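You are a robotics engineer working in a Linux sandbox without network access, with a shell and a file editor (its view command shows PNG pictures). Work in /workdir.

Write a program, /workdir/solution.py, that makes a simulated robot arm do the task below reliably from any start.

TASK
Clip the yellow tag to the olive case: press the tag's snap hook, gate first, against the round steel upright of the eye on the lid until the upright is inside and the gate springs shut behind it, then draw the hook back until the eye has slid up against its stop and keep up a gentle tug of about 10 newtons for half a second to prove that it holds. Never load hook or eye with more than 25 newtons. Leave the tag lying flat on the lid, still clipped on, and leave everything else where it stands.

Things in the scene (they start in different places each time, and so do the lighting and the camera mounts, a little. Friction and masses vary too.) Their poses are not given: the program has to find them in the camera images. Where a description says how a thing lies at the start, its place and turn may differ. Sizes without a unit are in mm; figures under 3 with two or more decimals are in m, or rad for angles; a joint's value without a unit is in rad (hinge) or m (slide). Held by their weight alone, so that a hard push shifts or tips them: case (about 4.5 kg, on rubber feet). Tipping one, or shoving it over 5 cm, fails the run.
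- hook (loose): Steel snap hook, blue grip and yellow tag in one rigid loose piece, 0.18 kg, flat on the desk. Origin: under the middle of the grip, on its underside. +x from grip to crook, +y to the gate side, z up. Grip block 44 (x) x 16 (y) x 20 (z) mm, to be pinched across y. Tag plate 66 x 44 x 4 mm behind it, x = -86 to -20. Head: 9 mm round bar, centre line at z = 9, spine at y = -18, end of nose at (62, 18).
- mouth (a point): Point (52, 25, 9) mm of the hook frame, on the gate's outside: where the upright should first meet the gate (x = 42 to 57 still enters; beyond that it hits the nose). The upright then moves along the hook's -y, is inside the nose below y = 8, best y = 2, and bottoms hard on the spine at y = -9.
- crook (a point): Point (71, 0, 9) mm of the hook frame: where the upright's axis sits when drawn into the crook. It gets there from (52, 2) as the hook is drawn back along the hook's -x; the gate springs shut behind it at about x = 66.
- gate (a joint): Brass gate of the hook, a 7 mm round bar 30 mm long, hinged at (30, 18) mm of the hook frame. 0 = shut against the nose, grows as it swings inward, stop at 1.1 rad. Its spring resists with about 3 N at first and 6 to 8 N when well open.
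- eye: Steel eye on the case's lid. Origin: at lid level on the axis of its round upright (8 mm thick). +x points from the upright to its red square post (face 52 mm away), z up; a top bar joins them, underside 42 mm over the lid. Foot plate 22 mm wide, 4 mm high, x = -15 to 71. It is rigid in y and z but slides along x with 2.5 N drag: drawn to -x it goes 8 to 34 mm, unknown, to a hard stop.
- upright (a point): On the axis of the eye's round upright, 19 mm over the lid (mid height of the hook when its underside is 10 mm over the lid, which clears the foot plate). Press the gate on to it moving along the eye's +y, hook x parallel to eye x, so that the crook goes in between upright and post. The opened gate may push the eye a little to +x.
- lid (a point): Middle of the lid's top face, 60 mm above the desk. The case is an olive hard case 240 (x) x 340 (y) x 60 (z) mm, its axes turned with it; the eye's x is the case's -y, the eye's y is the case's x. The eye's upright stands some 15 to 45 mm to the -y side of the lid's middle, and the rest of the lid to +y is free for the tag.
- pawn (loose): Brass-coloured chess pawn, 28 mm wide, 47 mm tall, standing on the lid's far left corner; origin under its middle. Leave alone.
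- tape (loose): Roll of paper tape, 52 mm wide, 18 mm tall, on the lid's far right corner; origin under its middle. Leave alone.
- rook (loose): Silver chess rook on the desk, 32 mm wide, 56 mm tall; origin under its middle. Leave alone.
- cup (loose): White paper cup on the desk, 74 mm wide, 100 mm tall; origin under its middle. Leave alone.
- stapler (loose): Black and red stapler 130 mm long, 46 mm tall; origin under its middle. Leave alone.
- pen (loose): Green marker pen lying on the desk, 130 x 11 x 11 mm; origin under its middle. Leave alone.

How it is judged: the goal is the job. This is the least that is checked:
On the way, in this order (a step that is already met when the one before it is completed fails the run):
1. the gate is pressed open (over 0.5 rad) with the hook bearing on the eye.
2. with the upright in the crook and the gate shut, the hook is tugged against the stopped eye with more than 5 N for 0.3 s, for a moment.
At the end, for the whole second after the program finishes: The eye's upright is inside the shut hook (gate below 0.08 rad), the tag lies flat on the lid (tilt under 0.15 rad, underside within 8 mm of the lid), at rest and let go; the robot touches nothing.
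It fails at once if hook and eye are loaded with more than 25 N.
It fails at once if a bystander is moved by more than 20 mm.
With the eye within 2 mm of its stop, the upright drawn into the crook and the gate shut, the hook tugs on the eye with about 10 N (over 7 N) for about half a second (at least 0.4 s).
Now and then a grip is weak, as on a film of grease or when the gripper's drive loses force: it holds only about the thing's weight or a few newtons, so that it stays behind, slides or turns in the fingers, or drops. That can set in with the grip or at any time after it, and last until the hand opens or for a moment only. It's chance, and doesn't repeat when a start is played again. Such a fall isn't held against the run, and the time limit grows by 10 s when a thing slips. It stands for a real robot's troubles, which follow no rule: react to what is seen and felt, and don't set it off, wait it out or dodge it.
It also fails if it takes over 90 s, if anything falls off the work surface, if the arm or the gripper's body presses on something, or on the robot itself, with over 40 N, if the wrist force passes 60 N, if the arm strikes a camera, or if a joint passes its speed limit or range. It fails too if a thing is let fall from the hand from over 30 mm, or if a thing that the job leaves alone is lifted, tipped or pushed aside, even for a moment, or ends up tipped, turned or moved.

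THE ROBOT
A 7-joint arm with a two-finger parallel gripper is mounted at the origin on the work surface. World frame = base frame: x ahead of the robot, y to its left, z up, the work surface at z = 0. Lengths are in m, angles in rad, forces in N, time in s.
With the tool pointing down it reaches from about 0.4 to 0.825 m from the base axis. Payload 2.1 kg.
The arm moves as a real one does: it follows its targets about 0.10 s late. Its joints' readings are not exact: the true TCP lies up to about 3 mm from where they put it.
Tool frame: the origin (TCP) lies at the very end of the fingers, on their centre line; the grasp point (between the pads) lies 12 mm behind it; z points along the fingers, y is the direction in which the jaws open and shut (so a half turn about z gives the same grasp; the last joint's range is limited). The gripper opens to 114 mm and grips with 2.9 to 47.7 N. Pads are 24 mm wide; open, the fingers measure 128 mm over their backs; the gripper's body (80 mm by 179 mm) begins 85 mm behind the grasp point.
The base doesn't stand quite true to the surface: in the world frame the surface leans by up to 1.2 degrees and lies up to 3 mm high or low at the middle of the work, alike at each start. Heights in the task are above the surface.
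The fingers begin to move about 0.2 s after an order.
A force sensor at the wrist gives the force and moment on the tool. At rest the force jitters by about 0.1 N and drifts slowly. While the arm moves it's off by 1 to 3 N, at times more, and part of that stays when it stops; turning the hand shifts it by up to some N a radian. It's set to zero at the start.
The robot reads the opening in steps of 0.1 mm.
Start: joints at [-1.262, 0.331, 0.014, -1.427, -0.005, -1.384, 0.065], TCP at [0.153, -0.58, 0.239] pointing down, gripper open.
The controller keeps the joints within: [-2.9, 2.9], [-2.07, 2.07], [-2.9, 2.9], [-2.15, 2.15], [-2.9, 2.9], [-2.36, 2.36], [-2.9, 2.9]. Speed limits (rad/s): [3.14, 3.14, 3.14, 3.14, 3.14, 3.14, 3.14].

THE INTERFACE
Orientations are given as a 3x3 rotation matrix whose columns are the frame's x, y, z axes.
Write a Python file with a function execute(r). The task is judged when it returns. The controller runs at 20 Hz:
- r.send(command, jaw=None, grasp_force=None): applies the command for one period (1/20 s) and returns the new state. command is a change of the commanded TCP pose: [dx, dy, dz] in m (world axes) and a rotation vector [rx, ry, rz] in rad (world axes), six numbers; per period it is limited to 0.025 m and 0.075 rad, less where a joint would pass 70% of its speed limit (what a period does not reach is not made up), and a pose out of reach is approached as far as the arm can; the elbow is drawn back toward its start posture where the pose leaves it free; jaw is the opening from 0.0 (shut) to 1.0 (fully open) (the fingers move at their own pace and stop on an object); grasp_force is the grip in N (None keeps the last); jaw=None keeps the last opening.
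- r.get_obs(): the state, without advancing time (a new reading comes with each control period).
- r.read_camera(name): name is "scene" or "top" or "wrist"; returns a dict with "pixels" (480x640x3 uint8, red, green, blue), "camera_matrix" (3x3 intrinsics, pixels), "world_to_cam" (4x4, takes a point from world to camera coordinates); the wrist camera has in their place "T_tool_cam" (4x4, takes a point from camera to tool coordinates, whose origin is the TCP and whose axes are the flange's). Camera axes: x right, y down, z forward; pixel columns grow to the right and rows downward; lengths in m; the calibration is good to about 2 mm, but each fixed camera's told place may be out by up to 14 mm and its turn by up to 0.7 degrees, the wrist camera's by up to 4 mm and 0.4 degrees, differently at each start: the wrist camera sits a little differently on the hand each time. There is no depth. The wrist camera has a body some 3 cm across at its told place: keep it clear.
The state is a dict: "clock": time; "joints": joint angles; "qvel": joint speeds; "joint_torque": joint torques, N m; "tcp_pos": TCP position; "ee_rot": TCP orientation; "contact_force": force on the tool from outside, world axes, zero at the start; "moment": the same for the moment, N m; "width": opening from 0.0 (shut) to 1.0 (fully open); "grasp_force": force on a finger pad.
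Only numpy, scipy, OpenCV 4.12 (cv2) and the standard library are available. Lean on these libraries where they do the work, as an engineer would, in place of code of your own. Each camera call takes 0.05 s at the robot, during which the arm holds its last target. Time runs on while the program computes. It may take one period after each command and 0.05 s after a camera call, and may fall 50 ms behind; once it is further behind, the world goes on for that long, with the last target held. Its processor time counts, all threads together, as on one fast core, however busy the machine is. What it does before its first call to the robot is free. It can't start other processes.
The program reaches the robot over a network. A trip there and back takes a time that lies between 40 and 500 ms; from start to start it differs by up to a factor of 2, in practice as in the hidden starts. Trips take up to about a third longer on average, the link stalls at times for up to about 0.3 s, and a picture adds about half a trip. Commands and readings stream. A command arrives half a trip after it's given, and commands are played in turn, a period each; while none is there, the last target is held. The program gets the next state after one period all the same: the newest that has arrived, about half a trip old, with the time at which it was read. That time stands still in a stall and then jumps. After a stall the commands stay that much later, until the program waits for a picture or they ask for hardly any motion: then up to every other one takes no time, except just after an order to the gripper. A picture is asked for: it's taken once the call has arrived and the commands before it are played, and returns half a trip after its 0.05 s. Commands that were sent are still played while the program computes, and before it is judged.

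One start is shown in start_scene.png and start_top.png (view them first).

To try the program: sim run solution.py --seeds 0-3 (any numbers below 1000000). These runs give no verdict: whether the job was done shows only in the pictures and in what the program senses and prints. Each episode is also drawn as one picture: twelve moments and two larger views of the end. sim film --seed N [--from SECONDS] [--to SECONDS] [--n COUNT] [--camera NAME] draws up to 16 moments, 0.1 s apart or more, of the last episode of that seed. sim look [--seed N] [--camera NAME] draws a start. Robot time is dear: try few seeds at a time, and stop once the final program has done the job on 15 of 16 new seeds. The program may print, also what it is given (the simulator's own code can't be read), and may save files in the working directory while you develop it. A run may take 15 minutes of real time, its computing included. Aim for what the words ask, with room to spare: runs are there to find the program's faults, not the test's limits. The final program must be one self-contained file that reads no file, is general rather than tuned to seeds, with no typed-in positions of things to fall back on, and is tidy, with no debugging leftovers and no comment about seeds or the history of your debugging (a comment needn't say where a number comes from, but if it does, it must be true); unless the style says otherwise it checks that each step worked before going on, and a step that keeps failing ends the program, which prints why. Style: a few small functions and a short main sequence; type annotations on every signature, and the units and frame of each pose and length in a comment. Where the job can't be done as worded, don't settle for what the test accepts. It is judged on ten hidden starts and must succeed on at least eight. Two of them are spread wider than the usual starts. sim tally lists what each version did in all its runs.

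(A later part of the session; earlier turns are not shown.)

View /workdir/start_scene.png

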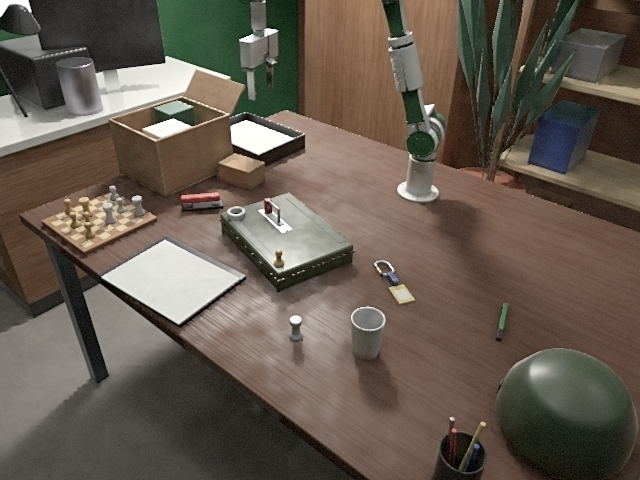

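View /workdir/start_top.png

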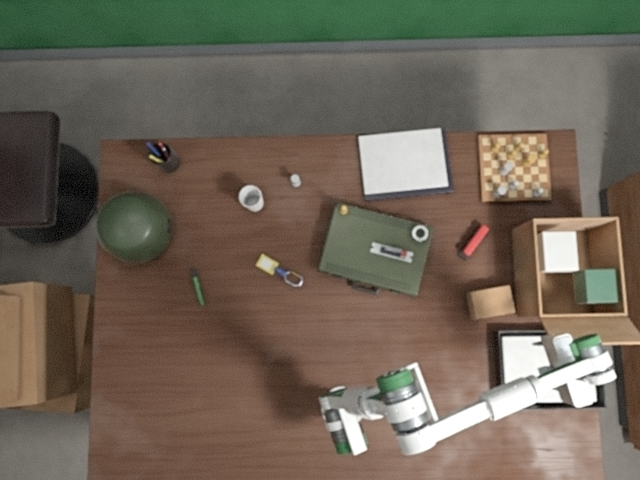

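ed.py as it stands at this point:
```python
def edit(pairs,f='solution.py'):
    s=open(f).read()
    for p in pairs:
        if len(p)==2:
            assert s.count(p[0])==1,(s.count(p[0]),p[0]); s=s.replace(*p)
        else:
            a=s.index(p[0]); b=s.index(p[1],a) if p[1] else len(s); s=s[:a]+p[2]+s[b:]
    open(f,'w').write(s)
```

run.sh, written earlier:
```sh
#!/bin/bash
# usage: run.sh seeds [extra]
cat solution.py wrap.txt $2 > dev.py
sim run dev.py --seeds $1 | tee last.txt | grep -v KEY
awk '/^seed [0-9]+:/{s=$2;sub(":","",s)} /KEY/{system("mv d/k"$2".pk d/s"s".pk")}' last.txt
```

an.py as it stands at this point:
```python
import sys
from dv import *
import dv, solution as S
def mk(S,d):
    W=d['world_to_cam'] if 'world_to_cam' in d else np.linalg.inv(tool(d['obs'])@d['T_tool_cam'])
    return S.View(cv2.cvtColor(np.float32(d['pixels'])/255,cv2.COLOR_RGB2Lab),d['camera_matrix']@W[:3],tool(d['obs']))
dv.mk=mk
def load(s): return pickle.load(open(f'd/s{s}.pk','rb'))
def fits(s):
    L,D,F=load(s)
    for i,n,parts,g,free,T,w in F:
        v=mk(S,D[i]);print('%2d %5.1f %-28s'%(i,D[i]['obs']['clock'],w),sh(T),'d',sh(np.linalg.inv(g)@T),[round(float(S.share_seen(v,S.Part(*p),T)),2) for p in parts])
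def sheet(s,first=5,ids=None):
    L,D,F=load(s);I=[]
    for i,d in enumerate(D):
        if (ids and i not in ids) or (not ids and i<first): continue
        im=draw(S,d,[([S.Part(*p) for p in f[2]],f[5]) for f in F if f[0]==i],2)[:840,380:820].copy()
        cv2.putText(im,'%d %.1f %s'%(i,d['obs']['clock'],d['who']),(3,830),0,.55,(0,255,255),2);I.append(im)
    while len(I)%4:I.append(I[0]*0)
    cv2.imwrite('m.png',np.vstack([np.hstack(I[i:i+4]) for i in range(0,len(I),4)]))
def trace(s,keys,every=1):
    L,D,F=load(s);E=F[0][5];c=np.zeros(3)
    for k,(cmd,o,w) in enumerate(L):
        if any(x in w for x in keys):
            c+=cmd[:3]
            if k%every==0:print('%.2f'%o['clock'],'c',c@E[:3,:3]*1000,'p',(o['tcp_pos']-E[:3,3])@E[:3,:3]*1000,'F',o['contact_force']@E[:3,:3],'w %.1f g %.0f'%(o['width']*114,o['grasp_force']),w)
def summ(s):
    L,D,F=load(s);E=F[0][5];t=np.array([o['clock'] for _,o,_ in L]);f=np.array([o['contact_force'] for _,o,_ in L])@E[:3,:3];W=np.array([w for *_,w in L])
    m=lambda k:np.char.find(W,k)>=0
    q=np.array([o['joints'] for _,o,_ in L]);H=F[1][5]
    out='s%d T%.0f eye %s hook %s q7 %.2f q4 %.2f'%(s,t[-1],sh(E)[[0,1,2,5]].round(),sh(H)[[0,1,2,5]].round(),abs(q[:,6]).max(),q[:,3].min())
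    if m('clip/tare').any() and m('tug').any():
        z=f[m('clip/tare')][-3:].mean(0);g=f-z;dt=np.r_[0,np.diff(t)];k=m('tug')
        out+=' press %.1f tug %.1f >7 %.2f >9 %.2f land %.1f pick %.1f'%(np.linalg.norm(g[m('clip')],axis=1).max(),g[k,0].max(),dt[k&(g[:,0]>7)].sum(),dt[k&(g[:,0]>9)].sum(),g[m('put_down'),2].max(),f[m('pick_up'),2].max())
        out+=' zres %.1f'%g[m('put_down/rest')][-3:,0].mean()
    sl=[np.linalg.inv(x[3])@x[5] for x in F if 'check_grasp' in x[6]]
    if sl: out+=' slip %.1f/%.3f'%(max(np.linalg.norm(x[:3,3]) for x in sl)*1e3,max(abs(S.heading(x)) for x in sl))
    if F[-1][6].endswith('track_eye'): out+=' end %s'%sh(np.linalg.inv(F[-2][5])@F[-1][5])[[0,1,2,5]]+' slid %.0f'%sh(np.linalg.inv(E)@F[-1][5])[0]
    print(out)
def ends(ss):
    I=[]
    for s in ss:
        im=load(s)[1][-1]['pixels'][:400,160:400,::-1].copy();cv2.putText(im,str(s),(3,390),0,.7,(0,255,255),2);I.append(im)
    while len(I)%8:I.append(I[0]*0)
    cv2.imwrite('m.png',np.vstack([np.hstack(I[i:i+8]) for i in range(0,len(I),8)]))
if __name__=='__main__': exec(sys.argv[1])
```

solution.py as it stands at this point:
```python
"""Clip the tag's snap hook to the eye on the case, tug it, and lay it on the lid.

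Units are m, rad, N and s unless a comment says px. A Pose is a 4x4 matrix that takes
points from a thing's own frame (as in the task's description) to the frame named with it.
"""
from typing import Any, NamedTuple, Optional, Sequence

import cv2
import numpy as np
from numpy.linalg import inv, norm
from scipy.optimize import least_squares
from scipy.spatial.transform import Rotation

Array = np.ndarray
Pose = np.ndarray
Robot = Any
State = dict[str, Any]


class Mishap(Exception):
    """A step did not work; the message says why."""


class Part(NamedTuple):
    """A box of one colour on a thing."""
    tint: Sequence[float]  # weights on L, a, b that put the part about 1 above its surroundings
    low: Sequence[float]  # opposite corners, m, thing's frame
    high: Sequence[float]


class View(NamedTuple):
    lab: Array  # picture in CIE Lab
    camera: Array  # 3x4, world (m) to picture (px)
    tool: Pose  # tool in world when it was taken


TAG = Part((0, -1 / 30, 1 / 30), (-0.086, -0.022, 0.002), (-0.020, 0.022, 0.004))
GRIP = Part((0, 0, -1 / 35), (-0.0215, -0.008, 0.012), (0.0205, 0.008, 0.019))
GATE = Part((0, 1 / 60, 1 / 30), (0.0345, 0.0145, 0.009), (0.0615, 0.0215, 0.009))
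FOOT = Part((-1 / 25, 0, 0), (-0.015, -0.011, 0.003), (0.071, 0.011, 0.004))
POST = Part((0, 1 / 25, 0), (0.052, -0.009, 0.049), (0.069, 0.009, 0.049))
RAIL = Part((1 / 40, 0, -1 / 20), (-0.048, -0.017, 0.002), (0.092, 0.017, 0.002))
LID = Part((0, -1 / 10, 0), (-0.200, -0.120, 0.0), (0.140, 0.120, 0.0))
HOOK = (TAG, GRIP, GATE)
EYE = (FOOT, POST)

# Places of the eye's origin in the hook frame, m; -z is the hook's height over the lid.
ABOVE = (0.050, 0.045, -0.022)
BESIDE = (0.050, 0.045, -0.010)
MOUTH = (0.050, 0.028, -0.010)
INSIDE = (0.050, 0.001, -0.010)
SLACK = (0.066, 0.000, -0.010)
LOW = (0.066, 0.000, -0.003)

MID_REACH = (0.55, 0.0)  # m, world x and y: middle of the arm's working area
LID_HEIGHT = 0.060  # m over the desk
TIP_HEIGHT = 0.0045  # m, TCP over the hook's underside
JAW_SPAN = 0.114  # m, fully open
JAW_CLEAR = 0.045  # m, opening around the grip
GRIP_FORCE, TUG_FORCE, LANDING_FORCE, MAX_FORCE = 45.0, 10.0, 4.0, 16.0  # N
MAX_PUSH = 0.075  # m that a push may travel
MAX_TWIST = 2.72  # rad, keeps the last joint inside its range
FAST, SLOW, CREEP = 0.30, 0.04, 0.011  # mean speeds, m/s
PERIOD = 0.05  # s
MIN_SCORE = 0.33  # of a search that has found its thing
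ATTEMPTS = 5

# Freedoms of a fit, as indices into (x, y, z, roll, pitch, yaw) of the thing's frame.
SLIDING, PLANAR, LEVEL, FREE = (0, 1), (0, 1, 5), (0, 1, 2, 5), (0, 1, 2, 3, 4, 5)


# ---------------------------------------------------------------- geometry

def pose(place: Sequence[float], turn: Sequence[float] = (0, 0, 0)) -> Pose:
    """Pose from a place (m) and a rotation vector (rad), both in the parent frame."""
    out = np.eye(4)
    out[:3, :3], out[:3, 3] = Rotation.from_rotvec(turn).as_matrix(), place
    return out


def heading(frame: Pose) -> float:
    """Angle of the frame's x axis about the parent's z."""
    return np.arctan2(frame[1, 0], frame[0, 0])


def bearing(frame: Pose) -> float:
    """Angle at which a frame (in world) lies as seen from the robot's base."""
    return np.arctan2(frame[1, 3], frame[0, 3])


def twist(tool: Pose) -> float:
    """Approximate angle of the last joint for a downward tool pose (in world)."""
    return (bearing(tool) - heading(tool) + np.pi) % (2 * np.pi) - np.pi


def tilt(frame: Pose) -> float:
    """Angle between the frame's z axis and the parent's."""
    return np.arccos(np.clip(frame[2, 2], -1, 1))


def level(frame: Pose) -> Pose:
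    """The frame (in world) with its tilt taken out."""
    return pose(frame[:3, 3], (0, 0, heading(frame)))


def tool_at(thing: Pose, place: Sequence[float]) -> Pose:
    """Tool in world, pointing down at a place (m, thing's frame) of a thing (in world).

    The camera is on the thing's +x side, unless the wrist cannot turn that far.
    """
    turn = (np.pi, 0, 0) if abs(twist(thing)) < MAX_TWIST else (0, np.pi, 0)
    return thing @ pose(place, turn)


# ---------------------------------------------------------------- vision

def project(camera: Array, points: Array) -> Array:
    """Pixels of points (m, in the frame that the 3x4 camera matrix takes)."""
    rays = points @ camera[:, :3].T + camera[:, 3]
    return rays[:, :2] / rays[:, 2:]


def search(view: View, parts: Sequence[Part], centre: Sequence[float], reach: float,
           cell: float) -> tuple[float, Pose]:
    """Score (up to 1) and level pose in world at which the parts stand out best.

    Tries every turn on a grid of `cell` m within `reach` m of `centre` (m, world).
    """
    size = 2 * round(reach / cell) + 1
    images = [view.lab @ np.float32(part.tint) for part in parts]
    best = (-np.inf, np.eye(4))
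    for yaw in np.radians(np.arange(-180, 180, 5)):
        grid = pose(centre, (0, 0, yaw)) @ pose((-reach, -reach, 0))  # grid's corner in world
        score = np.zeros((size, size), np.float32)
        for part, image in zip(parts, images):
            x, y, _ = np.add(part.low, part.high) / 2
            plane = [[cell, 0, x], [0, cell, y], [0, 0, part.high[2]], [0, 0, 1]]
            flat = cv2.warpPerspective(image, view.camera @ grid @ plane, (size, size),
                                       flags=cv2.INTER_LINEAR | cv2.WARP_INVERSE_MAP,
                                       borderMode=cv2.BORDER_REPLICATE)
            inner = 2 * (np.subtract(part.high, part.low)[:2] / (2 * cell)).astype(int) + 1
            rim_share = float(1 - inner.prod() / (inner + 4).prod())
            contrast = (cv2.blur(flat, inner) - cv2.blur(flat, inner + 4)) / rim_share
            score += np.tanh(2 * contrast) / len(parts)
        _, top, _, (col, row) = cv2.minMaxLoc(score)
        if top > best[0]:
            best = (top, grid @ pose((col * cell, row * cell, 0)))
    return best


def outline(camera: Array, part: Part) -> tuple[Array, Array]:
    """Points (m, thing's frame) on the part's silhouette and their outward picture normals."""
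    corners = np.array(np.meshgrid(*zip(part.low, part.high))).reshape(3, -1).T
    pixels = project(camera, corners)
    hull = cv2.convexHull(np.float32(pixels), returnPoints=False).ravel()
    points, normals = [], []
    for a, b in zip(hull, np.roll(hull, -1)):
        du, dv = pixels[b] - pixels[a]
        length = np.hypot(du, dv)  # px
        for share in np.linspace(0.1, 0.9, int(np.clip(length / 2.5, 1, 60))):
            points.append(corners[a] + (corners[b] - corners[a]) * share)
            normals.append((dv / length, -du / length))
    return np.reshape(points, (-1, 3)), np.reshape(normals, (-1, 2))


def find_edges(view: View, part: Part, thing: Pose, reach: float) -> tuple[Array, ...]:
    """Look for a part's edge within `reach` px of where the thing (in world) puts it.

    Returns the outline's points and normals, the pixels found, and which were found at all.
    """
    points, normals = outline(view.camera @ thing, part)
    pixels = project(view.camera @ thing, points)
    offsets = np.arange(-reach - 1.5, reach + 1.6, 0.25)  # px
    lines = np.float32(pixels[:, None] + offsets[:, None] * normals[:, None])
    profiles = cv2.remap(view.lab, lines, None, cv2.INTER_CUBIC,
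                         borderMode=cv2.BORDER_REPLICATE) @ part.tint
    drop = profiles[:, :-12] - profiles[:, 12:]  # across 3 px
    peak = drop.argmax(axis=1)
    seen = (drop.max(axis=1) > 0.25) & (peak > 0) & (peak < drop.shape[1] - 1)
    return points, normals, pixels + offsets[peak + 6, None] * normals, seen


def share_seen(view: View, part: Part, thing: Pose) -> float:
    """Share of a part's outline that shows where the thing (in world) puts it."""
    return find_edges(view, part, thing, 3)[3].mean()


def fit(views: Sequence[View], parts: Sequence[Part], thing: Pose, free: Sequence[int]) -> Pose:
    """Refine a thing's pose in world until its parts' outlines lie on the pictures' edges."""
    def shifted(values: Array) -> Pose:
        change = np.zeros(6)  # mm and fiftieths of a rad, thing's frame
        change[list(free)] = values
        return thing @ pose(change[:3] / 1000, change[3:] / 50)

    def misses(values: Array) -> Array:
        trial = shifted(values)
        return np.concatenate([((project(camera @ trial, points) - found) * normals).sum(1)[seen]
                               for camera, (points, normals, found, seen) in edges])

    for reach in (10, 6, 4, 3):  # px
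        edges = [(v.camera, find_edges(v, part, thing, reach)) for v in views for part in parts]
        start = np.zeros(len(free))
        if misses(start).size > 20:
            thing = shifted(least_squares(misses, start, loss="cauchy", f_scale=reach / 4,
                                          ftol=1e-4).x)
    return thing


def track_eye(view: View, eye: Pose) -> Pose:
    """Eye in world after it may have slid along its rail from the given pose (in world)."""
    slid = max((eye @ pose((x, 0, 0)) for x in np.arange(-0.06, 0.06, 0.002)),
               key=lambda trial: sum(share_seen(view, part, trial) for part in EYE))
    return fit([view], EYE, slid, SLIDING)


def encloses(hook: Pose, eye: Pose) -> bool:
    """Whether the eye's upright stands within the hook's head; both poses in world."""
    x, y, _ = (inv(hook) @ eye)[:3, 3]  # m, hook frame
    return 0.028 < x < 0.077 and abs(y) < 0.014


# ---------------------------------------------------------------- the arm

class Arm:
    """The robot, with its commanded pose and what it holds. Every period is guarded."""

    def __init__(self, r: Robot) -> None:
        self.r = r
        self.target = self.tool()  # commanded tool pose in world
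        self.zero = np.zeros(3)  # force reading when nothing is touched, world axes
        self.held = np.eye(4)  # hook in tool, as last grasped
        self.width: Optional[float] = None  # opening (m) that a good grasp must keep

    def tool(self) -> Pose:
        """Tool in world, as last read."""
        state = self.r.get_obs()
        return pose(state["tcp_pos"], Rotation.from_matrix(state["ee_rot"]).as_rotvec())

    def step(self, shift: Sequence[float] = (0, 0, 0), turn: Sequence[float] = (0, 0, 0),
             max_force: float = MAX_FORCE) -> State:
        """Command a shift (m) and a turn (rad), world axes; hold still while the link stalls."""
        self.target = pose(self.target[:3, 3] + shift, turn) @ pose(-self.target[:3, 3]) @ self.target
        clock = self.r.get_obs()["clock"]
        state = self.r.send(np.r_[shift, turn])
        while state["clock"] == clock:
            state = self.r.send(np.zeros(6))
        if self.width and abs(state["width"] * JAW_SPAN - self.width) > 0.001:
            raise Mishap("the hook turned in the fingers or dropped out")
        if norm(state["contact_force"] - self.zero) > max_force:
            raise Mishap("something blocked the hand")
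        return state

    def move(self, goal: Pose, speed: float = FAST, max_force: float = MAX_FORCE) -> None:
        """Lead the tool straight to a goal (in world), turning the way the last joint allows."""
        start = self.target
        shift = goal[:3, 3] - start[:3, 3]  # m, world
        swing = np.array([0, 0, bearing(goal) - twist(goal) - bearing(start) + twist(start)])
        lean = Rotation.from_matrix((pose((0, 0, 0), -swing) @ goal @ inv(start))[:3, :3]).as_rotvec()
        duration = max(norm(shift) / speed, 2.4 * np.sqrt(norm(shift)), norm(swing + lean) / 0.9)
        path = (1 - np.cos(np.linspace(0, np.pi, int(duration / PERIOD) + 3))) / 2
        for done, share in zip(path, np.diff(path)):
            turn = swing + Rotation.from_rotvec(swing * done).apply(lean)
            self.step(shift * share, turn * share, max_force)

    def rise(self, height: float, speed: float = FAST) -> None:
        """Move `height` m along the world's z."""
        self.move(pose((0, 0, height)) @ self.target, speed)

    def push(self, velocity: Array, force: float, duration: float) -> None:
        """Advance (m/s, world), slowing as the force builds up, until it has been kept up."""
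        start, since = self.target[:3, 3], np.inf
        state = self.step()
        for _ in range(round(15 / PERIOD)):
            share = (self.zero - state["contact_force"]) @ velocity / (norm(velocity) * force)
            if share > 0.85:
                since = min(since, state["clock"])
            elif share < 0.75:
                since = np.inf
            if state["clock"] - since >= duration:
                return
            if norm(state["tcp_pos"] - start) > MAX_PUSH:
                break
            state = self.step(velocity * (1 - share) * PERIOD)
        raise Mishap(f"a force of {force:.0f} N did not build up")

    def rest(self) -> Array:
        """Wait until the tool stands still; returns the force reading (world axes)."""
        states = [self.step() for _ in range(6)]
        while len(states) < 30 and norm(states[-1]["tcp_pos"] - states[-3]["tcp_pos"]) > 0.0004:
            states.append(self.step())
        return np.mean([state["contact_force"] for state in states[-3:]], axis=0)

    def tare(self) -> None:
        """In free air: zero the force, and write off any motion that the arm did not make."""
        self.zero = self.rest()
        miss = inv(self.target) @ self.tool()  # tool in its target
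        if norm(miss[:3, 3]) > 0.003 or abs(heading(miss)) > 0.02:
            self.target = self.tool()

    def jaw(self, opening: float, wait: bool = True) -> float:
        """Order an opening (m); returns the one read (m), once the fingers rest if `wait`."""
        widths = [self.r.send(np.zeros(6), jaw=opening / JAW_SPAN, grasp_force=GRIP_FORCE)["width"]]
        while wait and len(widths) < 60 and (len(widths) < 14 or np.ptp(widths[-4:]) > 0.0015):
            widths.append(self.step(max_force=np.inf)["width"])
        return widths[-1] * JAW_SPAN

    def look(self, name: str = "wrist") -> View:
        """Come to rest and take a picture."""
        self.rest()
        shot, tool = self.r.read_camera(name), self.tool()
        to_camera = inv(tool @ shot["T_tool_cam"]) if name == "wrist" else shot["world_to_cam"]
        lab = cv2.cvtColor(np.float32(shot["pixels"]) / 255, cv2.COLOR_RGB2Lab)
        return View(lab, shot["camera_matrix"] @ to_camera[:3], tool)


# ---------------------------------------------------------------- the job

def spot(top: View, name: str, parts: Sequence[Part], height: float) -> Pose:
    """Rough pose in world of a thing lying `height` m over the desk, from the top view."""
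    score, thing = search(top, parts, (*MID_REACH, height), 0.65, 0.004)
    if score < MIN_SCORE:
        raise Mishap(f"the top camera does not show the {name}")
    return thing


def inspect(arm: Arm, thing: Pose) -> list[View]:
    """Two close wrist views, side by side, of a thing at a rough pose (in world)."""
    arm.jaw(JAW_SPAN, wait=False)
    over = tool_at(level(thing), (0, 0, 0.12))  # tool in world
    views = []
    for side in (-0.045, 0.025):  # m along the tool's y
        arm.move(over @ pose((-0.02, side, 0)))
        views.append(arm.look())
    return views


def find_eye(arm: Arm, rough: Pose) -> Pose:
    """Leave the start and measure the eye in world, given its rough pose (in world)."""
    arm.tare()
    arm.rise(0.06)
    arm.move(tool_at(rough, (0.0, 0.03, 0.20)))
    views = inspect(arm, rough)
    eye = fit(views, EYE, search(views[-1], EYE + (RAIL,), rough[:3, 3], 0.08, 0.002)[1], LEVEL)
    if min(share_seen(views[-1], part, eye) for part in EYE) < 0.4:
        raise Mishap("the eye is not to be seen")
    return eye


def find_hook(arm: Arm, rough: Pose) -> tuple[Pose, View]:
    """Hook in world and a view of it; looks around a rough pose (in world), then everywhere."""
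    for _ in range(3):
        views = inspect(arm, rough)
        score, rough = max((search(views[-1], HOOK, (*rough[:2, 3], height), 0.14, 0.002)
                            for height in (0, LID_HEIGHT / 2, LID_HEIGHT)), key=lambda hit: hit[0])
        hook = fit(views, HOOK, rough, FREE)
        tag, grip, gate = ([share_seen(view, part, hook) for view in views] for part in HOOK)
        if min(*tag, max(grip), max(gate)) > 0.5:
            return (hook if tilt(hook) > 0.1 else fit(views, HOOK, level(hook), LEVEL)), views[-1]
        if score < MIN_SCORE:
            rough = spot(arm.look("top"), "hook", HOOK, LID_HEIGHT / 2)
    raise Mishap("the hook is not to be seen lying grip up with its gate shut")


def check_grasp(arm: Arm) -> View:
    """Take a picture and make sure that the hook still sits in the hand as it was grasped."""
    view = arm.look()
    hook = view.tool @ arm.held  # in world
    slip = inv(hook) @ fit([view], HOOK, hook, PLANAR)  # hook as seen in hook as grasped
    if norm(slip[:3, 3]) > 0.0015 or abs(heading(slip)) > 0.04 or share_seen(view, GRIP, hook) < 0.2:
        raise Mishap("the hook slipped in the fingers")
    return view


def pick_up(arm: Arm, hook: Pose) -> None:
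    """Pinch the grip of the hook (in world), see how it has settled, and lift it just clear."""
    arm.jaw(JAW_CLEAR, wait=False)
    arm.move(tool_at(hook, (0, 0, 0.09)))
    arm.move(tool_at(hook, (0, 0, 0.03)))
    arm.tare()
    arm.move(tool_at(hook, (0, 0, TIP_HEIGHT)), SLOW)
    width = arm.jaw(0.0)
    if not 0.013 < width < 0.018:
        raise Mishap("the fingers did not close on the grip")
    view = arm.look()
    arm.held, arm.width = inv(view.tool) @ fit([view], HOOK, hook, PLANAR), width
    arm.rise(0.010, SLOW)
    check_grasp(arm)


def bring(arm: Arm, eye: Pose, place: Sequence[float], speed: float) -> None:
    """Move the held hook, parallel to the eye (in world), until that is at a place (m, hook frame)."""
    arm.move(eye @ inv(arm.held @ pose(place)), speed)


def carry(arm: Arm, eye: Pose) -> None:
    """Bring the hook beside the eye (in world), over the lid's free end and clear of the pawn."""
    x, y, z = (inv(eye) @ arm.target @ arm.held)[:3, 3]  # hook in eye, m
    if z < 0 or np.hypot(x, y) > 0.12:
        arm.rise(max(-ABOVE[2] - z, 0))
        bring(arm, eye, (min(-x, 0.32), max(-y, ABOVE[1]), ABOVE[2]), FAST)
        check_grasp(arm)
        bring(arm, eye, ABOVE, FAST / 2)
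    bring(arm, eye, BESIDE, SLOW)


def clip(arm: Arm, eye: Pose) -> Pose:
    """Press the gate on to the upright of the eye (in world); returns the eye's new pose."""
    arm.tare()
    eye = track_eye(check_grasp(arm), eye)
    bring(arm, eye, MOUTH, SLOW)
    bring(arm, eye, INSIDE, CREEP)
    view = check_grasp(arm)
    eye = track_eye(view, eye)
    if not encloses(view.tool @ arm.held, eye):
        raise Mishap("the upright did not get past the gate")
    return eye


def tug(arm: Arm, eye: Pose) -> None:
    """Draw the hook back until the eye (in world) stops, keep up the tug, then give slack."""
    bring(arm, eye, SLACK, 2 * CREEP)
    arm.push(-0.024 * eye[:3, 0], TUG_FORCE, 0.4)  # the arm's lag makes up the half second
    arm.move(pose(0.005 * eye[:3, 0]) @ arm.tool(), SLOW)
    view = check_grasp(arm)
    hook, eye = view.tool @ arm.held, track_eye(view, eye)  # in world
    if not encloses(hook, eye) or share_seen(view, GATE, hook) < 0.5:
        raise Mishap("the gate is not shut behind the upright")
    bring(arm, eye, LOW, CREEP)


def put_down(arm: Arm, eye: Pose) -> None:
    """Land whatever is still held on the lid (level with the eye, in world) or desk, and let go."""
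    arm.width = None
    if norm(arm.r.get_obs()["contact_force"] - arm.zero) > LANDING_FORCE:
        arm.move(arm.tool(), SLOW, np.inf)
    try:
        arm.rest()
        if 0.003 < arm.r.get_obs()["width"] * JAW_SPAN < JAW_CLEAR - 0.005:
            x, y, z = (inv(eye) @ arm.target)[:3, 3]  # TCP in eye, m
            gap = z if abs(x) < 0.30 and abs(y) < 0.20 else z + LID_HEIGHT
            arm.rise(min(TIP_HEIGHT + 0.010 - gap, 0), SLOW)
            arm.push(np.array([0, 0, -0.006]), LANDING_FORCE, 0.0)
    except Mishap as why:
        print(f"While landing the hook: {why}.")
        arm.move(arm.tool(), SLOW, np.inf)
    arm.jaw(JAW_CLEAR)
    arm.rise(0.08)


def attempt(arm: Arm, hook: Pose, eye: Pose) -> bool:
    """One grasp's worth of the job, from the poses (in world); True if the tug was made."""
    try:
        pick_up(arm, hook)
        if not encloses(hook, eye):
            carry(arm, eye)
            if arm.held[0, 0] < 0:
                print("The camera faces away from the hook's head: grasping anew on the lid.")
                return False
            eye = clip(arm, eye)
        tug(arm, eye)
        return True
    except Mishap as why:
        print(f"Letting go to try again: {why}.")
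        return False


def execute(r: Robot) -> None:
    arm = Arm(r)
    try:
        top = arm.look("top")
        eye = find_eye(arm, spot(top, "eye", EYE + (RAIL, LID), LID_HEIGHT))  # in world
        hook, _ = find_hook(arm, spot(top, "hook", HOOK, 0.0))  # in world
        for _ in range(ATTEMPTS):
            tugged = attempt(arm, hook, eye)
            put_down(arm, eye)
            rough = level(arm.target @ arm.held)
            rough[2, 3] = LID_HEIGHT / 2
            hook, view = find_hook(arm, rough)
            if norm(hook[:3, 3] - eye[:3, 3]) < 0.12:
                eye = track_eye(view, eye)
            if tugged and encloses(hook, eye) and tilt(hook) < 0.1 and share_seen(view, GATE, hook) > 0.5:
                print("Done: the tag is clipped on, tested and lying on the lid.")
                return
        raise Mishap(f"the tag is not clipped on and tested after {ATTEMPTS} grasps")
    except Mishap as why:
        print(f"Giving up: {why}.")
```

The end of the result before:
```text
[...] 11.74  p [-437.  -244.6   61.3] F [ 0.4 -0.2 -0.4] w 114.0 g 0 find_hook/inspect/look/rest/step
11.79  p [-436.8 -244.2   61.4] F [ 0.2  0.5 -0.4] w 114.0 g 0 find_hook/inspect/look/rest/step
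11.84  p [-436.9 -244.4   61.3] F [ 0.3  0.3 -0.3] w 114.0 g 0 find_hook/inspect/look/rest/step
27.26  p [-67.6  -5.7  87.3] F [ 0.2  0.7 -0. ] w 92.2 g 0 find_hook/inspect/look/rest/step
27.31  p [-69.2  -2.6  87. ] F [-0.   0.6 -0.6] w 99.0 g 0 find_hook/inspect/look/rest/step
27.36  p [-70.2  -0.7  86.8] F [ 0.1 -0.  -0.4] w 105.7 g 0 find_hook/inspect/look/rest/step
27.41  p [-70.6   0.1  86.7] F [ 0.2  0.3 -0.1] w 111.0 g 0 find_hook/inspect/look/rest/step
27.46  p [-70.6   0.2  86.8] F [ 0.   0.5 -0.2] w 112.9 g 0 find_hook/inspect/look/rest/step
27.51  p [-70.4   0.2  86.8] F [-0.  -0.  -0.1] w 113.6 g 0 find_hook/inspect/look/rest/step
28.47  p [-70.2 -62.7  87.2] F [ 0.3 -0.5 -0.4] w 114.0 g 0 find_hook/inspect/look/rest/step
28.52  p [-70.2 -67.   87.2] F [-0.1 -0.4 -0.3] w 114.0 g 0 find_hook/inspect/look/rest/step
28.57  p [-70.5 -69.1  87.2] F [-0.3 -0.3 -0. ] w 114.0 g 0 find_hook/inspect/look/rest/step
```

```bash
cd /workdir; python3 - <<'E'
from ed import edit
edit([
("(-0.086, -0.022, 0.002), (-0.020, 0.022, 0.004))","(-0.0864, -0.0224, 0.002), (-0.0196, 0.0224, 0.004))"),
('''        """Come to rest and take a picture."""
        self.rest()
        shot, tool = self.r.read_camera(name), self.tool()
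''','''        """Come to rest and take a picture, again if the tool swayed meanwhile."""
        self.rest()
        for _ in range(6):
            before, shot, tool = self.tool(), self.r.read_camera(name), self.tool()
            if norm(tool[:3, 3] - before[:3, 3]) < 0.0005:
                break
'''),
("MAX_TWIST = 2.72","MAX_TWIST = 2.75"),
("TIP_HEIGHT = 0.0045","TIP_HEIGHT = 0.004"),
('''    views = []
    for side in (-0.045, 0.025):  # m along the tool's y
        arm.move(over @ pose((-0.02, side, 0)))
''','''    unwind = np.clip(twist(over), 0.2 - MAX_TWIST, MAX_TWIST - 0.2) - twist(over)
    views = []
    for side in (-0.055, 0.025):  # m along the tool's y
        arm.move(over @ pose((-0.02, side, 0), (0, 0, unwind)))
'''),
("    def rest(self)",'''    def touch_down(self, clearance: float) -> None:
        """Feel for the surface below, then stand `clearance` m over it."""
        self.push(np.array([0, 0, -0.007]), TOUCH_FORCE, 0.0)
        self.rise(self.tool()[2, 3] + clearance - self.target[2, 3])

    def rest(self)'''),
('''        self.move(pose((0, 0, height)) @ self.target, speed)
''','''        self.move(pose((0, 0, height)) @ self.target, speed, MAX_FORCE * (2 if height > 0 else 1))
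'''),
('''"""Move `height` m along the world's z."""''','''"""Move `height` m along the world's z; a move upward may start under load."""'''),
('''    arm.move(tool_at(hook, (0, 0, TIP_HEIGHT)), SLOW)
''','''    if tilt(hook) > 0.1:  # propped up on something: no surface to feel for
        arm.move(tool_at(hook, (0, 0, TIP_HEIGHT)), CREEP)
    else:
        arm.move(tool_at(hook, (0, 0, 0.008)), SLOW)
        arm.touch_down(TIP_HEIGHT)
'''),
("fit([view], HOOK, hook, PLANAR), width","fit([view], HOOK, hook, LEVEL), width"),
("            arm.push(np.array([0, 0, -0.006]), LANDING_FORCE, 0.0)","            arm.touch_down(0.0)"),
("> LANDING_FORCE","> TOUCH_FORCE"),
("LANDING_FORCE, MAX","TOUCH_FORCE, MAX"),
])
E
python3 an.py "
for s in (3,4,5,6,7):
  L,D,F=load(s)
  for i,n,parts,g,free,T,w in F:
    if n==2 and len(free)==4 and 'hook' in w:
      T=S.fit([mk(S,D[j]) for j in (i-1,i)],S.HOOK,T,S.LEVEL); A=[S.fit([mk(S,D[j])],S.HOOK,T,S.LEVEL) for j in (i-1,i)]
      print(s,w,np.array([x[2,3]*1e3 for x in [T]+A]))
    v=mk(S,D[i])
    if w.endswith('pick_up'):
      for dz in (-.007,.007,0):
        H=np.linalg.inv(v.tool)@S.fit([v],S.HOOK,g@S.pose((0,0,dz)),S.LEVEL);print('  held',sh(H),sh(v.tool@H)[2].round(1))
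    if 'check_grasp' in w:
      h=v.tool@H;print('     ',*[sh(np.linalg.inv(h)@S.fit([v],S.HOOK,h,fr)) for fr in (S.PLANAR,S.LEVEL,(0,1,2,4,5))])
"
```

```text
3 find_hook [0.2 2.9 2.9]
  held [  -3.    -1.7    9.8 -179.9   -0.     0. ] -4.4
  held [  -2.9   -1.7    9.7 -179.9   -0.     0. ] -4.4
  held [  -2.9   -1.7    9.7 -179.9   -0.     0. ] -4.3
      [ 0.1 -0.   0.   0.   0.   0. ] [-0.1  0.  -0.3  0.   0.   0. ] [-2.2  0.2 -1.4  0.1  8.6  1.7]
      [ 0.  -0.1  0.   0.   0.   0.1] [ 0.2 -0.1  0.2 -0.   0.   0.1] [-1.6  0.  -0.6  0.1  7.9  1.6]
      [-0.1  0.1  0.   0.   0.   0.1] [ 2.1 -0.5  3.8  0.   0.   0. ] [-0.3 -0.2  0.6  0.   3.9  1. ]
      [-0.  0. -0.  0.  0.  0.] [ 1.7 -0.4  3.1  0.   0.  -0.1] [-1.4 -0.1  0.2  0.1  8.3  1.6]
      [ 0.1  0.  -0.   0.   0.   0. ] [ 0.5 -0.1  0.8 -0.   0.  -0.1] [-1.7 -0.1 -0.1  0.2  9.3  1.8]
3 find_hook [63.2 62.1 63. ]
4 find_hook [-6.4 -4.2 -3.8]
  held [  -1.9   -0.9    8.9 -180.    -0.    -0.4] -10.2
  held [  -1.8   -0.8    8.6 -180.    -0.    -0.5] -10.0
  held [  -2.    -0.9    9.  -180.    -0.    -0.4] -10.4
      [-0.   0.   0.   0.   0.  -0.1] [-1.1  0.6 -2.1  0.   0.  -0.3] [-3.7  0.4 -3.   0.2 10.8  1.9]
      [ 0.1 -0.2  0.   0.   0.   0.2] [ 0.8 -0.4  1.2  0.   0.   0.1] [-2.5  0.  -1.2  0.2 10.5  2.1]
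      [-0.   0.2  0.   0.   0.   0.2] [0.1 0.1 0.3 0.  0.  0.2] [-1.5  0.4 -1.4  0.   4.3  0.9]
      [-0.7  0.3 -0.   0.   0.  -0.2] [ 0.  -0.1  1.4  0.   0.  -0.2] [-3.6  0.4 -2.3  0.1  8.5  1.4]
      [ 2.  -0.2  0.   0.   0.  -0.3] [ 2.1 -0.2  0.1  0.   0.  -0.2] [-1.  -0.  -1.8  0.2 10.9  1.9]
5 find_hook [-4.  -1.1 -0.5]
  held [  -4.2   -0.6   12.7 -180.    -0.1   -0.1] -11.2
  held [  -4.1   -0.6   12.6 -180.    -0.1   -0.1] -11.1
  held [  -4.1   -0.5   12.5 -180.    -0.1   -0.1] -11.1
      [ 0.1  0.1  0.   0.   0.  -0.1] [ 0.1  0.1  0.1 -0.   0.  -0.1] [-0.7  0.1 -1.1  0.   3.6  0.7]
      [-0.3  0.1  0.   0.   0.  -0.2] [-0.1  0.   0.2  0.   0.  -0.2] [-0.7  0.1 -0.8  0.   3.4  0.5]
      [-0.3  0.3  0.   0.   0.  -0.1] [ 0.4  0.1  1.2  0.   0.  -0.1] [-0.1  0.1  0.5  0.   2.6  0.4]
      [-0.2  0.1  0.   0.   0.  -0.2] [ 0.4 -0.2  1.2  0.   0.  -0.1] [-0.4  0.1  0.1  0.   2.9  0.3]
      [-0.2  0.2  0.  -0.   0.  -0.2] [ 0.3  0.1  0.9  0.   0.  -0.2] [-0.4  0.2 -0.1  0.   3.3  0.5]
5 find_hook [56.8 59.3 59.8]
6 find_hook [4.  4.6 4.9]
  held [  -4.    -1.1   17.2 -180.    -0.    -0.2] -7.8
  held [  -4.    -1.1   17.2 -180.    -0.    -0.2] -7.8
  held [  -4.    -1.1   17.2 -180.    -0.    -0.2] -7.7
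      [ 0.  -0.   0.   0.   0.  -0.1] [-0.  -0.  -0.   0.   0.  -0.1] [ 4.7 -1.8 10.3  0.  -3.3 -0.5]
      [-0.1 -0.2 -0.   0.   0.   0. ] [-0.  -0.2  0.1  0.   0.   0. ] [ 3.7 -1.6  8.6  0.  -2.8 -0.4]
      [-0.2 -0.1  0.   0.   0.  -0.1] [-0.3 -0.1 -0.2  0.   0.  -0.1] [ 3.7 -1.6  8.8  0.  -3.  -0.6]
      [-0.2 -0.2 -0.   0.   0.  -0.1] [-0.4 -0.1 -0.4  0.   0.  -0.2] [ 1.3 -0.8  4.2  0.  -1.8 -0.5]
      [-0.1 -0.2  0.   0.   0.  -0.1] [-0.3 -0.1 -0.3  0.   0.  -0.1] [ 3.3 -1.5  8.   0.  -2.8 -0.6]
6 find_hook [62.4 64.5 65.9]
7 find_hook [3.9 3.  2.3]
  held [  -1.6   -1.7    9.6 -179.8   -0.1   -0.6] -0.3
  held [  -1.5   -1.6    9.5 -179.8   -0.1   -0.6] -0.2
  held [  -1.6   -1.6    9.6 -179.8   -0.1   -0.5] -0.2
      [-0.1  0.   0.   0.   0.   0. ] [-0.3  0.  -0.4 -0.   0.   0.1] [-4.7  0.6 -7.   0.1  5.6  1.7]
      [-0.3  0.1  0.   0.   0.  -0.1] [-0.4  0.1 -0.3 -0.   0.  -0. ] [-1.5  0.3 -2.3  0.   0.6  0.2]
      [-0.3 -0.  -0.   0.   0.   0. ] [-0.3  0.  -0.1  0.   0.   0. ] [-0.6  0.1 -0.6 -0.   1.   0.1]
7 find_hook [60.4 63.7 63.7]
  held [   1.7   -1.7    3.2 -179.9    0.    -0.3] 62.7
  held [   1.7   -1.7    3.2 -179.9    0.    -0.2] 62.7
  held [   1.7   -1.7    3.2 -179.9    0.    -0.2] 62.7
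      [-0.  -0.1 -0.  -0.   0.   0. ] [-0.1 -0.  -0.2  0.   0.   0. ] [-0.3 -0.  -0.4  0.   0.7  0.2]
      [ 0. -0.  0.  0.  0.  0.] [ 0.1 -0.   0.1  0.   0.   0. ] [-0.2  0.  -0.1  0.   1.4  0.3]
      [-0.1 -0.1  0.   0.   0.  -0.1] [-0.9  0.2 -1.6 -0.   0.   0. ] [-2.2  0.6 -3.7  0.   2.   0.4]
      [ 0.1 -0.1  0.   0.   0.   0. ] [-0.1  0.  -0.4  0.   0.  -0. ] [-0.5  0.1 -0.8  0.   1.9  0.4]
7 find_hook [66.3 64.3 64.4]
```

```bash
cd /workdir; grep -n "LEVEL), width\|touch_down" solution.py; python3 an.py "
def res(v,T):
  out=[]
  for p in S.HOOK:
    P,N,Fd,seen=S.find_edges(v,p,T,4);e=((Fd-S.project(v.camera@T,P))*N).sum(1);sc=(v.camera@T)[2,3]/353*1e3
    for ax,b in ((0,p.low),(0,p.high),(1,p.low),(1,p.high)):
      k=seen&np.isclose(P[:,ax],b[ax]);out.append(np.median(e[k])*sc if k.sum()>1 else np.nan)
  return np.array(out)
A=[];B=[]
for s in (3,4,5,6,7):
  L,D,F=load(s)
  for i,n,parts,g,free,T,w in F:
    if n==2 and len(free)==4 and 'hook' in w:
      for j in (i-1,i):
        v=mk(S,D[j]);A.append(res(v,S.fit([v],S.HOOK,T,S.PLANAR)))
    if w.endswith('pick_up'): print(s,res(mk(S,D[i]),T))
print('outward mm: tag(x- x+ y- y+) grip gate');print(np.nanmean(A[::2],0),np.nanmean(A[1::2],0),np.nanstd(A,0),sep='\n')
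"
```

```text
286:    def touch_down(self, clearance: float) -> None:
393:        arm.touch_down(TIP_HEIGHT)
398:    arm.held, arm.width = inv(view.tool) @ fit([view], HOOK, hook, LEVEL), width
455:            arm.touch_down(0.0)
3 [ nan -0.6  nan -0.3 -0.1 -0.3 -1.2 -0.6  2.1  0.1 -0.6 -0.1]
4 [ nan  nan  0.2 -0.1 -0.3 -0.7 -1.4 -0.4  1.9  0.3 -0.6 -0.4]
5 [ nan -0.4  nan  0.  -0.6 -0.3 -1.6 -0.3  nan  0.  -1.  -0.1]
6 [ nan  nan  nan -0.1 -1.4  0.  -1.9 -0.7  1.7 -0.1 -0.3 -0.1]
7 [ nan -0.4 -0.7 -0.1  nan  0.1 -1.1 -0.4  1.9 -0.3 -0.3 -0.1]
7 [ nan -0.7  0.5  0.1  0.  -0.1 -1.5 -0.6  1.9  0.8 -0.3  0. ]
outward mm: tag(x- x+ y- y+) grip gate
[-0.1 -0.4  0.1  0.1 -0.3  0.1  0.3  0.1  1.7  0.4  0.   0.1]
[-0.1 -0.2  0.1  0.2 -0.3  0.   0.2  0.   1.7  0.5  0.1  0.2]
[0.3 0.2 0.2 0.2 0.2 0.5 0.2 0.2 0.7 0.9 0.3 0.3]
```

```bash
cd /workdir; python3 - <<'E'
from ed import edit
edit([
("(-0.0196, 0.0224, 0.004)","(-0.020, 0.0224, 0.004)"),
("(-0.0215, -0.008, 0.012), (0.0205, 0.008, 0.019)","(-0.021, -0.0075, 0.012), (0.0205, 0.0075, 0.019)"),
("(0.0345, 0.0145, 0.009), (0.0615, 0.0215, 0.009)","(0.033, 0.0145, 0.009), (0.062, 0.0215, 0.009)"),
("fit([view], HOOK, hook, LEVEL), width","fit([view], HOOK, hook, PLANAR), width"),
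("        arm.touch_down(TIP_HEIGHT)\n","        arm.touch_down(TIP_HEIGHT)\n        hook = pose((0, 0, arm.target[2, 3] - TIP_HEIGHT - hook[2, 3])) @ hook\n"),
("LOW = (0.066, 0.000, -0.003)\n",""),
("eye, LOW, CREEP","eye, SLACK, CREEP"),
("> 0.0015 or abs(heading(slip)) > 0.04","> 0.0025 or abs(heading(slip)) > 0.025"),
])
E
./run.sh 4,7,8,2; python3 an.py "[summ(s) for s in (4,7,8,2)];ends((4,7,8,2));trace(7,['touch_down','/jaw'],3)"
```

View /workdir/m.png

```text
seed 4: ran (44.78 s, 1.7 s of it while the program computed)
  peaks (forces smoothed over 0.04 s; joint_speed as a share of its limit): {'wrist_N': 9.8, 'joint_speed': 0.44}
  printed:
    Done: the tag is clipped on, tested and lying on the lid.
seed 7: ran (45.63 s, 1.63 s of it while the program computed)
  peaks (forces smoothed over 0.04 s; joint_speed as a share of its limit): {'wrist_N': 9.89, 'joint_speed': 0.41}
  printed:
    Done: the tag is clipped on, tested and lying on the lid.
seed 8: ran (99.64 s, 2.56 s of it while the program computed)
  peaks (forces smoothed over 0.04 s; joint_speed as a share of its limit): {'wrist_N': 15.22, 'joint_speed': 0.51}
  printed:
    The camera faces away from the hook's head: grasping anew on the lid.
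    Letting go to try again: the gate is not shut behind the upright.
    Letting go to try again: the hook slipped in the fingers.
    Done: the tag is clipped on, tested and lying on the lid.
seed 2: ran (44.04 s, 1.65 s of it while the program computed)
  peaks (forces smoothed over 0.04 s; joint_speed as a share of its limit): {'wrist_N': 10.09, 'joint_speed': 0.42}
  printed:
    Done: the tag is clipped on, tested and lying on the lid.
seed 2 drawn, picture: /workdir/pics/film_12_2.png
seed 4 drawn, picture: /workdir/pics/film_12_4.png
seed 7 drawn, picture: /workdir/pics/film_12_7.png
seed 8 drawn, picture: /workdir/pics/film_12_8.png
4 run
s4 T43 eye [ 537.  -76.   60. -105.] hook [395. 350.  -6. -71.] q7 2.53 q4 -1.95 press 5.8 tug 9.7 >7 1.20 >9 0.40 land 7.1 pick 7.6 zres -0.3 slip 0.3/0.003 end [65.9  0.2  1.4  0.2] slid -25
s7 T43 eye [ 576. -120.   63.  -99.] hook [426. 336.   0. -76.] q7 2.31 q4 -1.94 press 6.1 tug 9.6 >7 1.15 >9 0.60 land 6.4 pick 9.5 zres 0.0 slip 0.3/0.003 end [66.1  0.4  0.3  0.2] slid -17
s8 T98 eye [ 546. -175.   64.  -81.] hook [ 475.  346.   -2. -128.] q7 1.98 q4 -1.95 press 6.9 tug 11.2 >7 2.61 >9 2.15 land 17.0 pick 10.4 zres -0.0 slip 5.1/0.017 end [66.5  0.6  1.8  0.2] slid -30
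s2 T42 eye [ 557. -109.   59. -104.] hook [ 560.  252.    2. -116.] q7 2.69 q4 -1.82 press 5.7 tug 10.3 >7 1.05 >9 0.70 land 7.6 pick 8.4 zres -0.0 slip 0.1/0.005 end [65.2  0.6 -2.2 -0.1] slid -24
8.03 c [0. 0. 0.] p [-17.1 -19.3 121.3] F [ 0.2  0.3 -0.1] w 114.0 g 0 find_hook/inspect/jaw
16.58 c [ 0.   0.  -0.4] p [-426.3 -219.8  -52.6] F [ 0.1 -0.3  0. ] w 44.9 g 0 attempt/pick_up/touch_down/push/step
16.73 c [ 0.   0.  -1.4] p [-426.5 -219.7  -55.1] F [ 0.  -0.1 -0.3] w 44.9 g 0 attempt/pick_up/touch_down/push/step
16.88 c [ 0.   0.  -2.4] p [-426.6 -219.6  -55.9] F [ 0.1  0.4 -0.2] w 44.9 g 0 attempt/pick_up/touch_down/push/step
17.03 c [ 0.   0.  -3.4] p [-426.7 -219.6  -56.8] F [-0.   0.1  0.1] w 44.9 g 0 attempt/pick_up/touch_down/push/step
17.19 c [ 0.   0.  -4.4] p [-426.6 -219.7  -58. ] F [ 0.1  0.1 -0.1] w 44.9 g 0 attempt/pick_up/touch_down/push/step
17.33 c [ 0.   0.  -5.5] p [-426.5 -219.7  -59. ] F [-0.  -0.1 -0.3] w 44.9 g 0 attempt/pick_up/touch_down/push/step
17.48 c [ 0.   0.  -6.5] p [-426.5 -219.7  -60. ] F [ 0.2  0.  -0.4] w 44.9 g 0 attempt/pick_up/touch_down/push/step
17.63 c [ 0.   0.  -7.6] p [-426.5 -219.7  -61.1] F [ 0.2 -0.1 -0.1] w 44.9 g 0 attempt/pick_up/touch_down/push/step
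17.78 c [ 0.   0.  -8.6] p [-426.5 -219.7  -62.1] F [-0.2 -0.  -0.4] w 44.9 g 0 attempt/pick_up/touch_down/push/step
17.94 c [ 0.   0.  -9.6] p [-426.5 -219.7  -63.2] F [-0.4  0.   0. ] w 44.9 g 0 attempt/pick_up/touch_down/push/step
18.08 c [  0.    0.  -10.6] p [-426.5 -219.7  -64.2] F [-0.1 -0.1 -0.2] w 44.9 g 0 attempt/pick_up/touch_down/push/step
18.23 c [  0.    0.  -11.7] p [-426.5 -219.7  -65.2] F [-0.1 -0.2 -0.1] w 44.9 g 0 attempt/pick_up/touch_down/push/step
18.38 c [  0.    0.  -11.7] p [-426.5 -219.7  -65.5] F [ 0.  -0.6  5. ] w 44.9 g 3 attempt/pick_up/touch_down/rise/move/step
18.53 c [ 0.   0.  -6.8] p [-426.5 -219.7  -65.6] F [ 0.2 -0.9  9.5] w 44.9 g 5 attempt/pick_up/touch_down/rise/move/step
18.68 c [ 0.   0.  -6.3] p [-426.5 -219.7  -65.5] F [ 0.1 -0.7  6.6] w 44.9 g 3 attempt/pick_up/jaw/step
18.83 c [ 0.   0.  -6.3] p [-424.6 -221.3  -65.1] F [-0.2  0.5  0.4] w 44.9 g 0 attempt/pick_up/jaw/step
18.98 c [ 0.   0.  -6.3] p [-424.4 -221.4  -64.2] F [ 0.1  0.3 -0.3] w 42.7 g 0 attempt/pick_up/jaw/step
19.13 c [ 0.   0.  -6.3] p [-425.7 -220.3  -62.8] F [ 0.1  0.5 -0.5] w 24.9 g 0 attempt/pick_up/jaw/step
19.28 c [ 0.   0.  -6.3] p [-425.8 -220.3  -62.3] F [ 0.   0.1 -1.7] w 15.8 g 45 attempt/pick_up/jaw/step
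36.98 c [ 0.  0. -7.] p [-80.9  -1.   13.9] F [-0.1  0.3 -2.1] w 15.8 g 45 put_down/touch_down/push/step
37.12 c [ 0.  0. -8.] p [-80.9  -1.3  13.7] F [ 0.2  0.2 -1.9] w 15.8 g 45 put_down/touch_down/push/step
37.27 c [ 0.   0.  -9.1] p [-81.   -1.1  13.3] F [ 0.2  0.4 -2.1] w 15.8 g 45 put_down/touch_down/push/step
37.42 c [  0.    0.  -10.2] p [-81.1  -0.9  12.9] F [ 0.   0.1 -1.9] w 15.8 g 45 put_down/touch_down/push/step
37.58 c [  0.    0.  -11.2] p [-81.2  -0.7  12. ] F [ 0.1  0.1 -2.2] w 15.8 g 45 put_down/touch_down/push/step
37.73 c [  0.    0.  -12.3] p [-81.2  -1.   10.2] F [ 0.1  0.5 -2.1] w 15.8 g 45 put_down/touch_down/push/step
37.88 c [  0.    0.  -13.3] p [-81.3  -1.1   8.6] F [ 0.3 -0.1 -1.8] w 15.8 g 45 put_down/touch_down/push/step
38.02 c [  0.    0.  -14.4] p [-81.3  -1.1   7.3] F [-0.1  0.3 -2. ] w 15.8 g 45 put_down/touch_down/push/step
38.17 c [  0.    0.  -15.4] p [-81.4  -1.1   6.1] F [ 0.3  0.3 -1.9] w 15.8 g 45 put_down/touch_down/push/step
38.33 c [  0.    0.  -16.4] p [-81.4  -1.2   5.1] F [ 0.1  0.  -1.7] w 15.8 g 45 put_down/touch_down/push/step
38.48 c [  0.    0.  -17.4] p [-81.5  -1.2   4.1] F [ 0.4  0.3 -2.1] w 15.8 g 45 put_down/touch_down/push/step
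38.62 c [  0.    0.  -18.4] p [-81.5  -1.1   3.1] F [ 0.1  0.2 -1.9] w 15.8 g 45 put_down/touch_down/push/step
38.78 c [  0.    0.  -19.4] p [-81.5  -1.1   2.2] F [ 0.2  0.2 -0.8] w 15.8 g 45 put_down/touch_down/push/step
38.92 c [  0.   0. -20.] p [-81.5  -1.    1.9] F [ 0.3 -0.1  1.5] w 15.8 g 45 put_down/touch_down/push/step
39.08 c [  0.    0.  -18.3] p [-81.5  -1.    1.8] F [ 0.2 -0.3  4.3] w 15.8 g 45 put_down/touch_down/rise/move/step
39.23 c [  0.    0.  -18.3] p [-81.5  -1.    1.8] F [ 0.3 -0.3  4.3] w 15.8 g 45 put_down/jaw/step
39.38 c [  0.    0.  -18.3] p [-81.5  -1.1   1.8] F [ 0.4 -0.3  4.3] w 15.8 g 45 put_down/jaw/step
39.52 c [  0.    0.  -18.3] p [-81.9  -0.5   0.9] F [ 0.4  0.2 -0.2] w 29.4 g 0 put_down/jaw/step
39.67 c [  0.    0.  -18.3] p [-81.9  -0.4   0.8] F [-0.   0.2  0.1] w 43.8 g 0 put_down/jaw/step
39.83 c [  0.    0.  -18.3] p [-81.9  -0.4   0.8] F [0.2 0.3 0. ] w 44.9 g 0 put_down/jaw/step
40.73 c [  0.    0.  -18.3] p [-81.9  -1.   73.4] F [ 0.4 -0.4  0.1] w 44.9 g 0 find_hook/inspect/jaw
```

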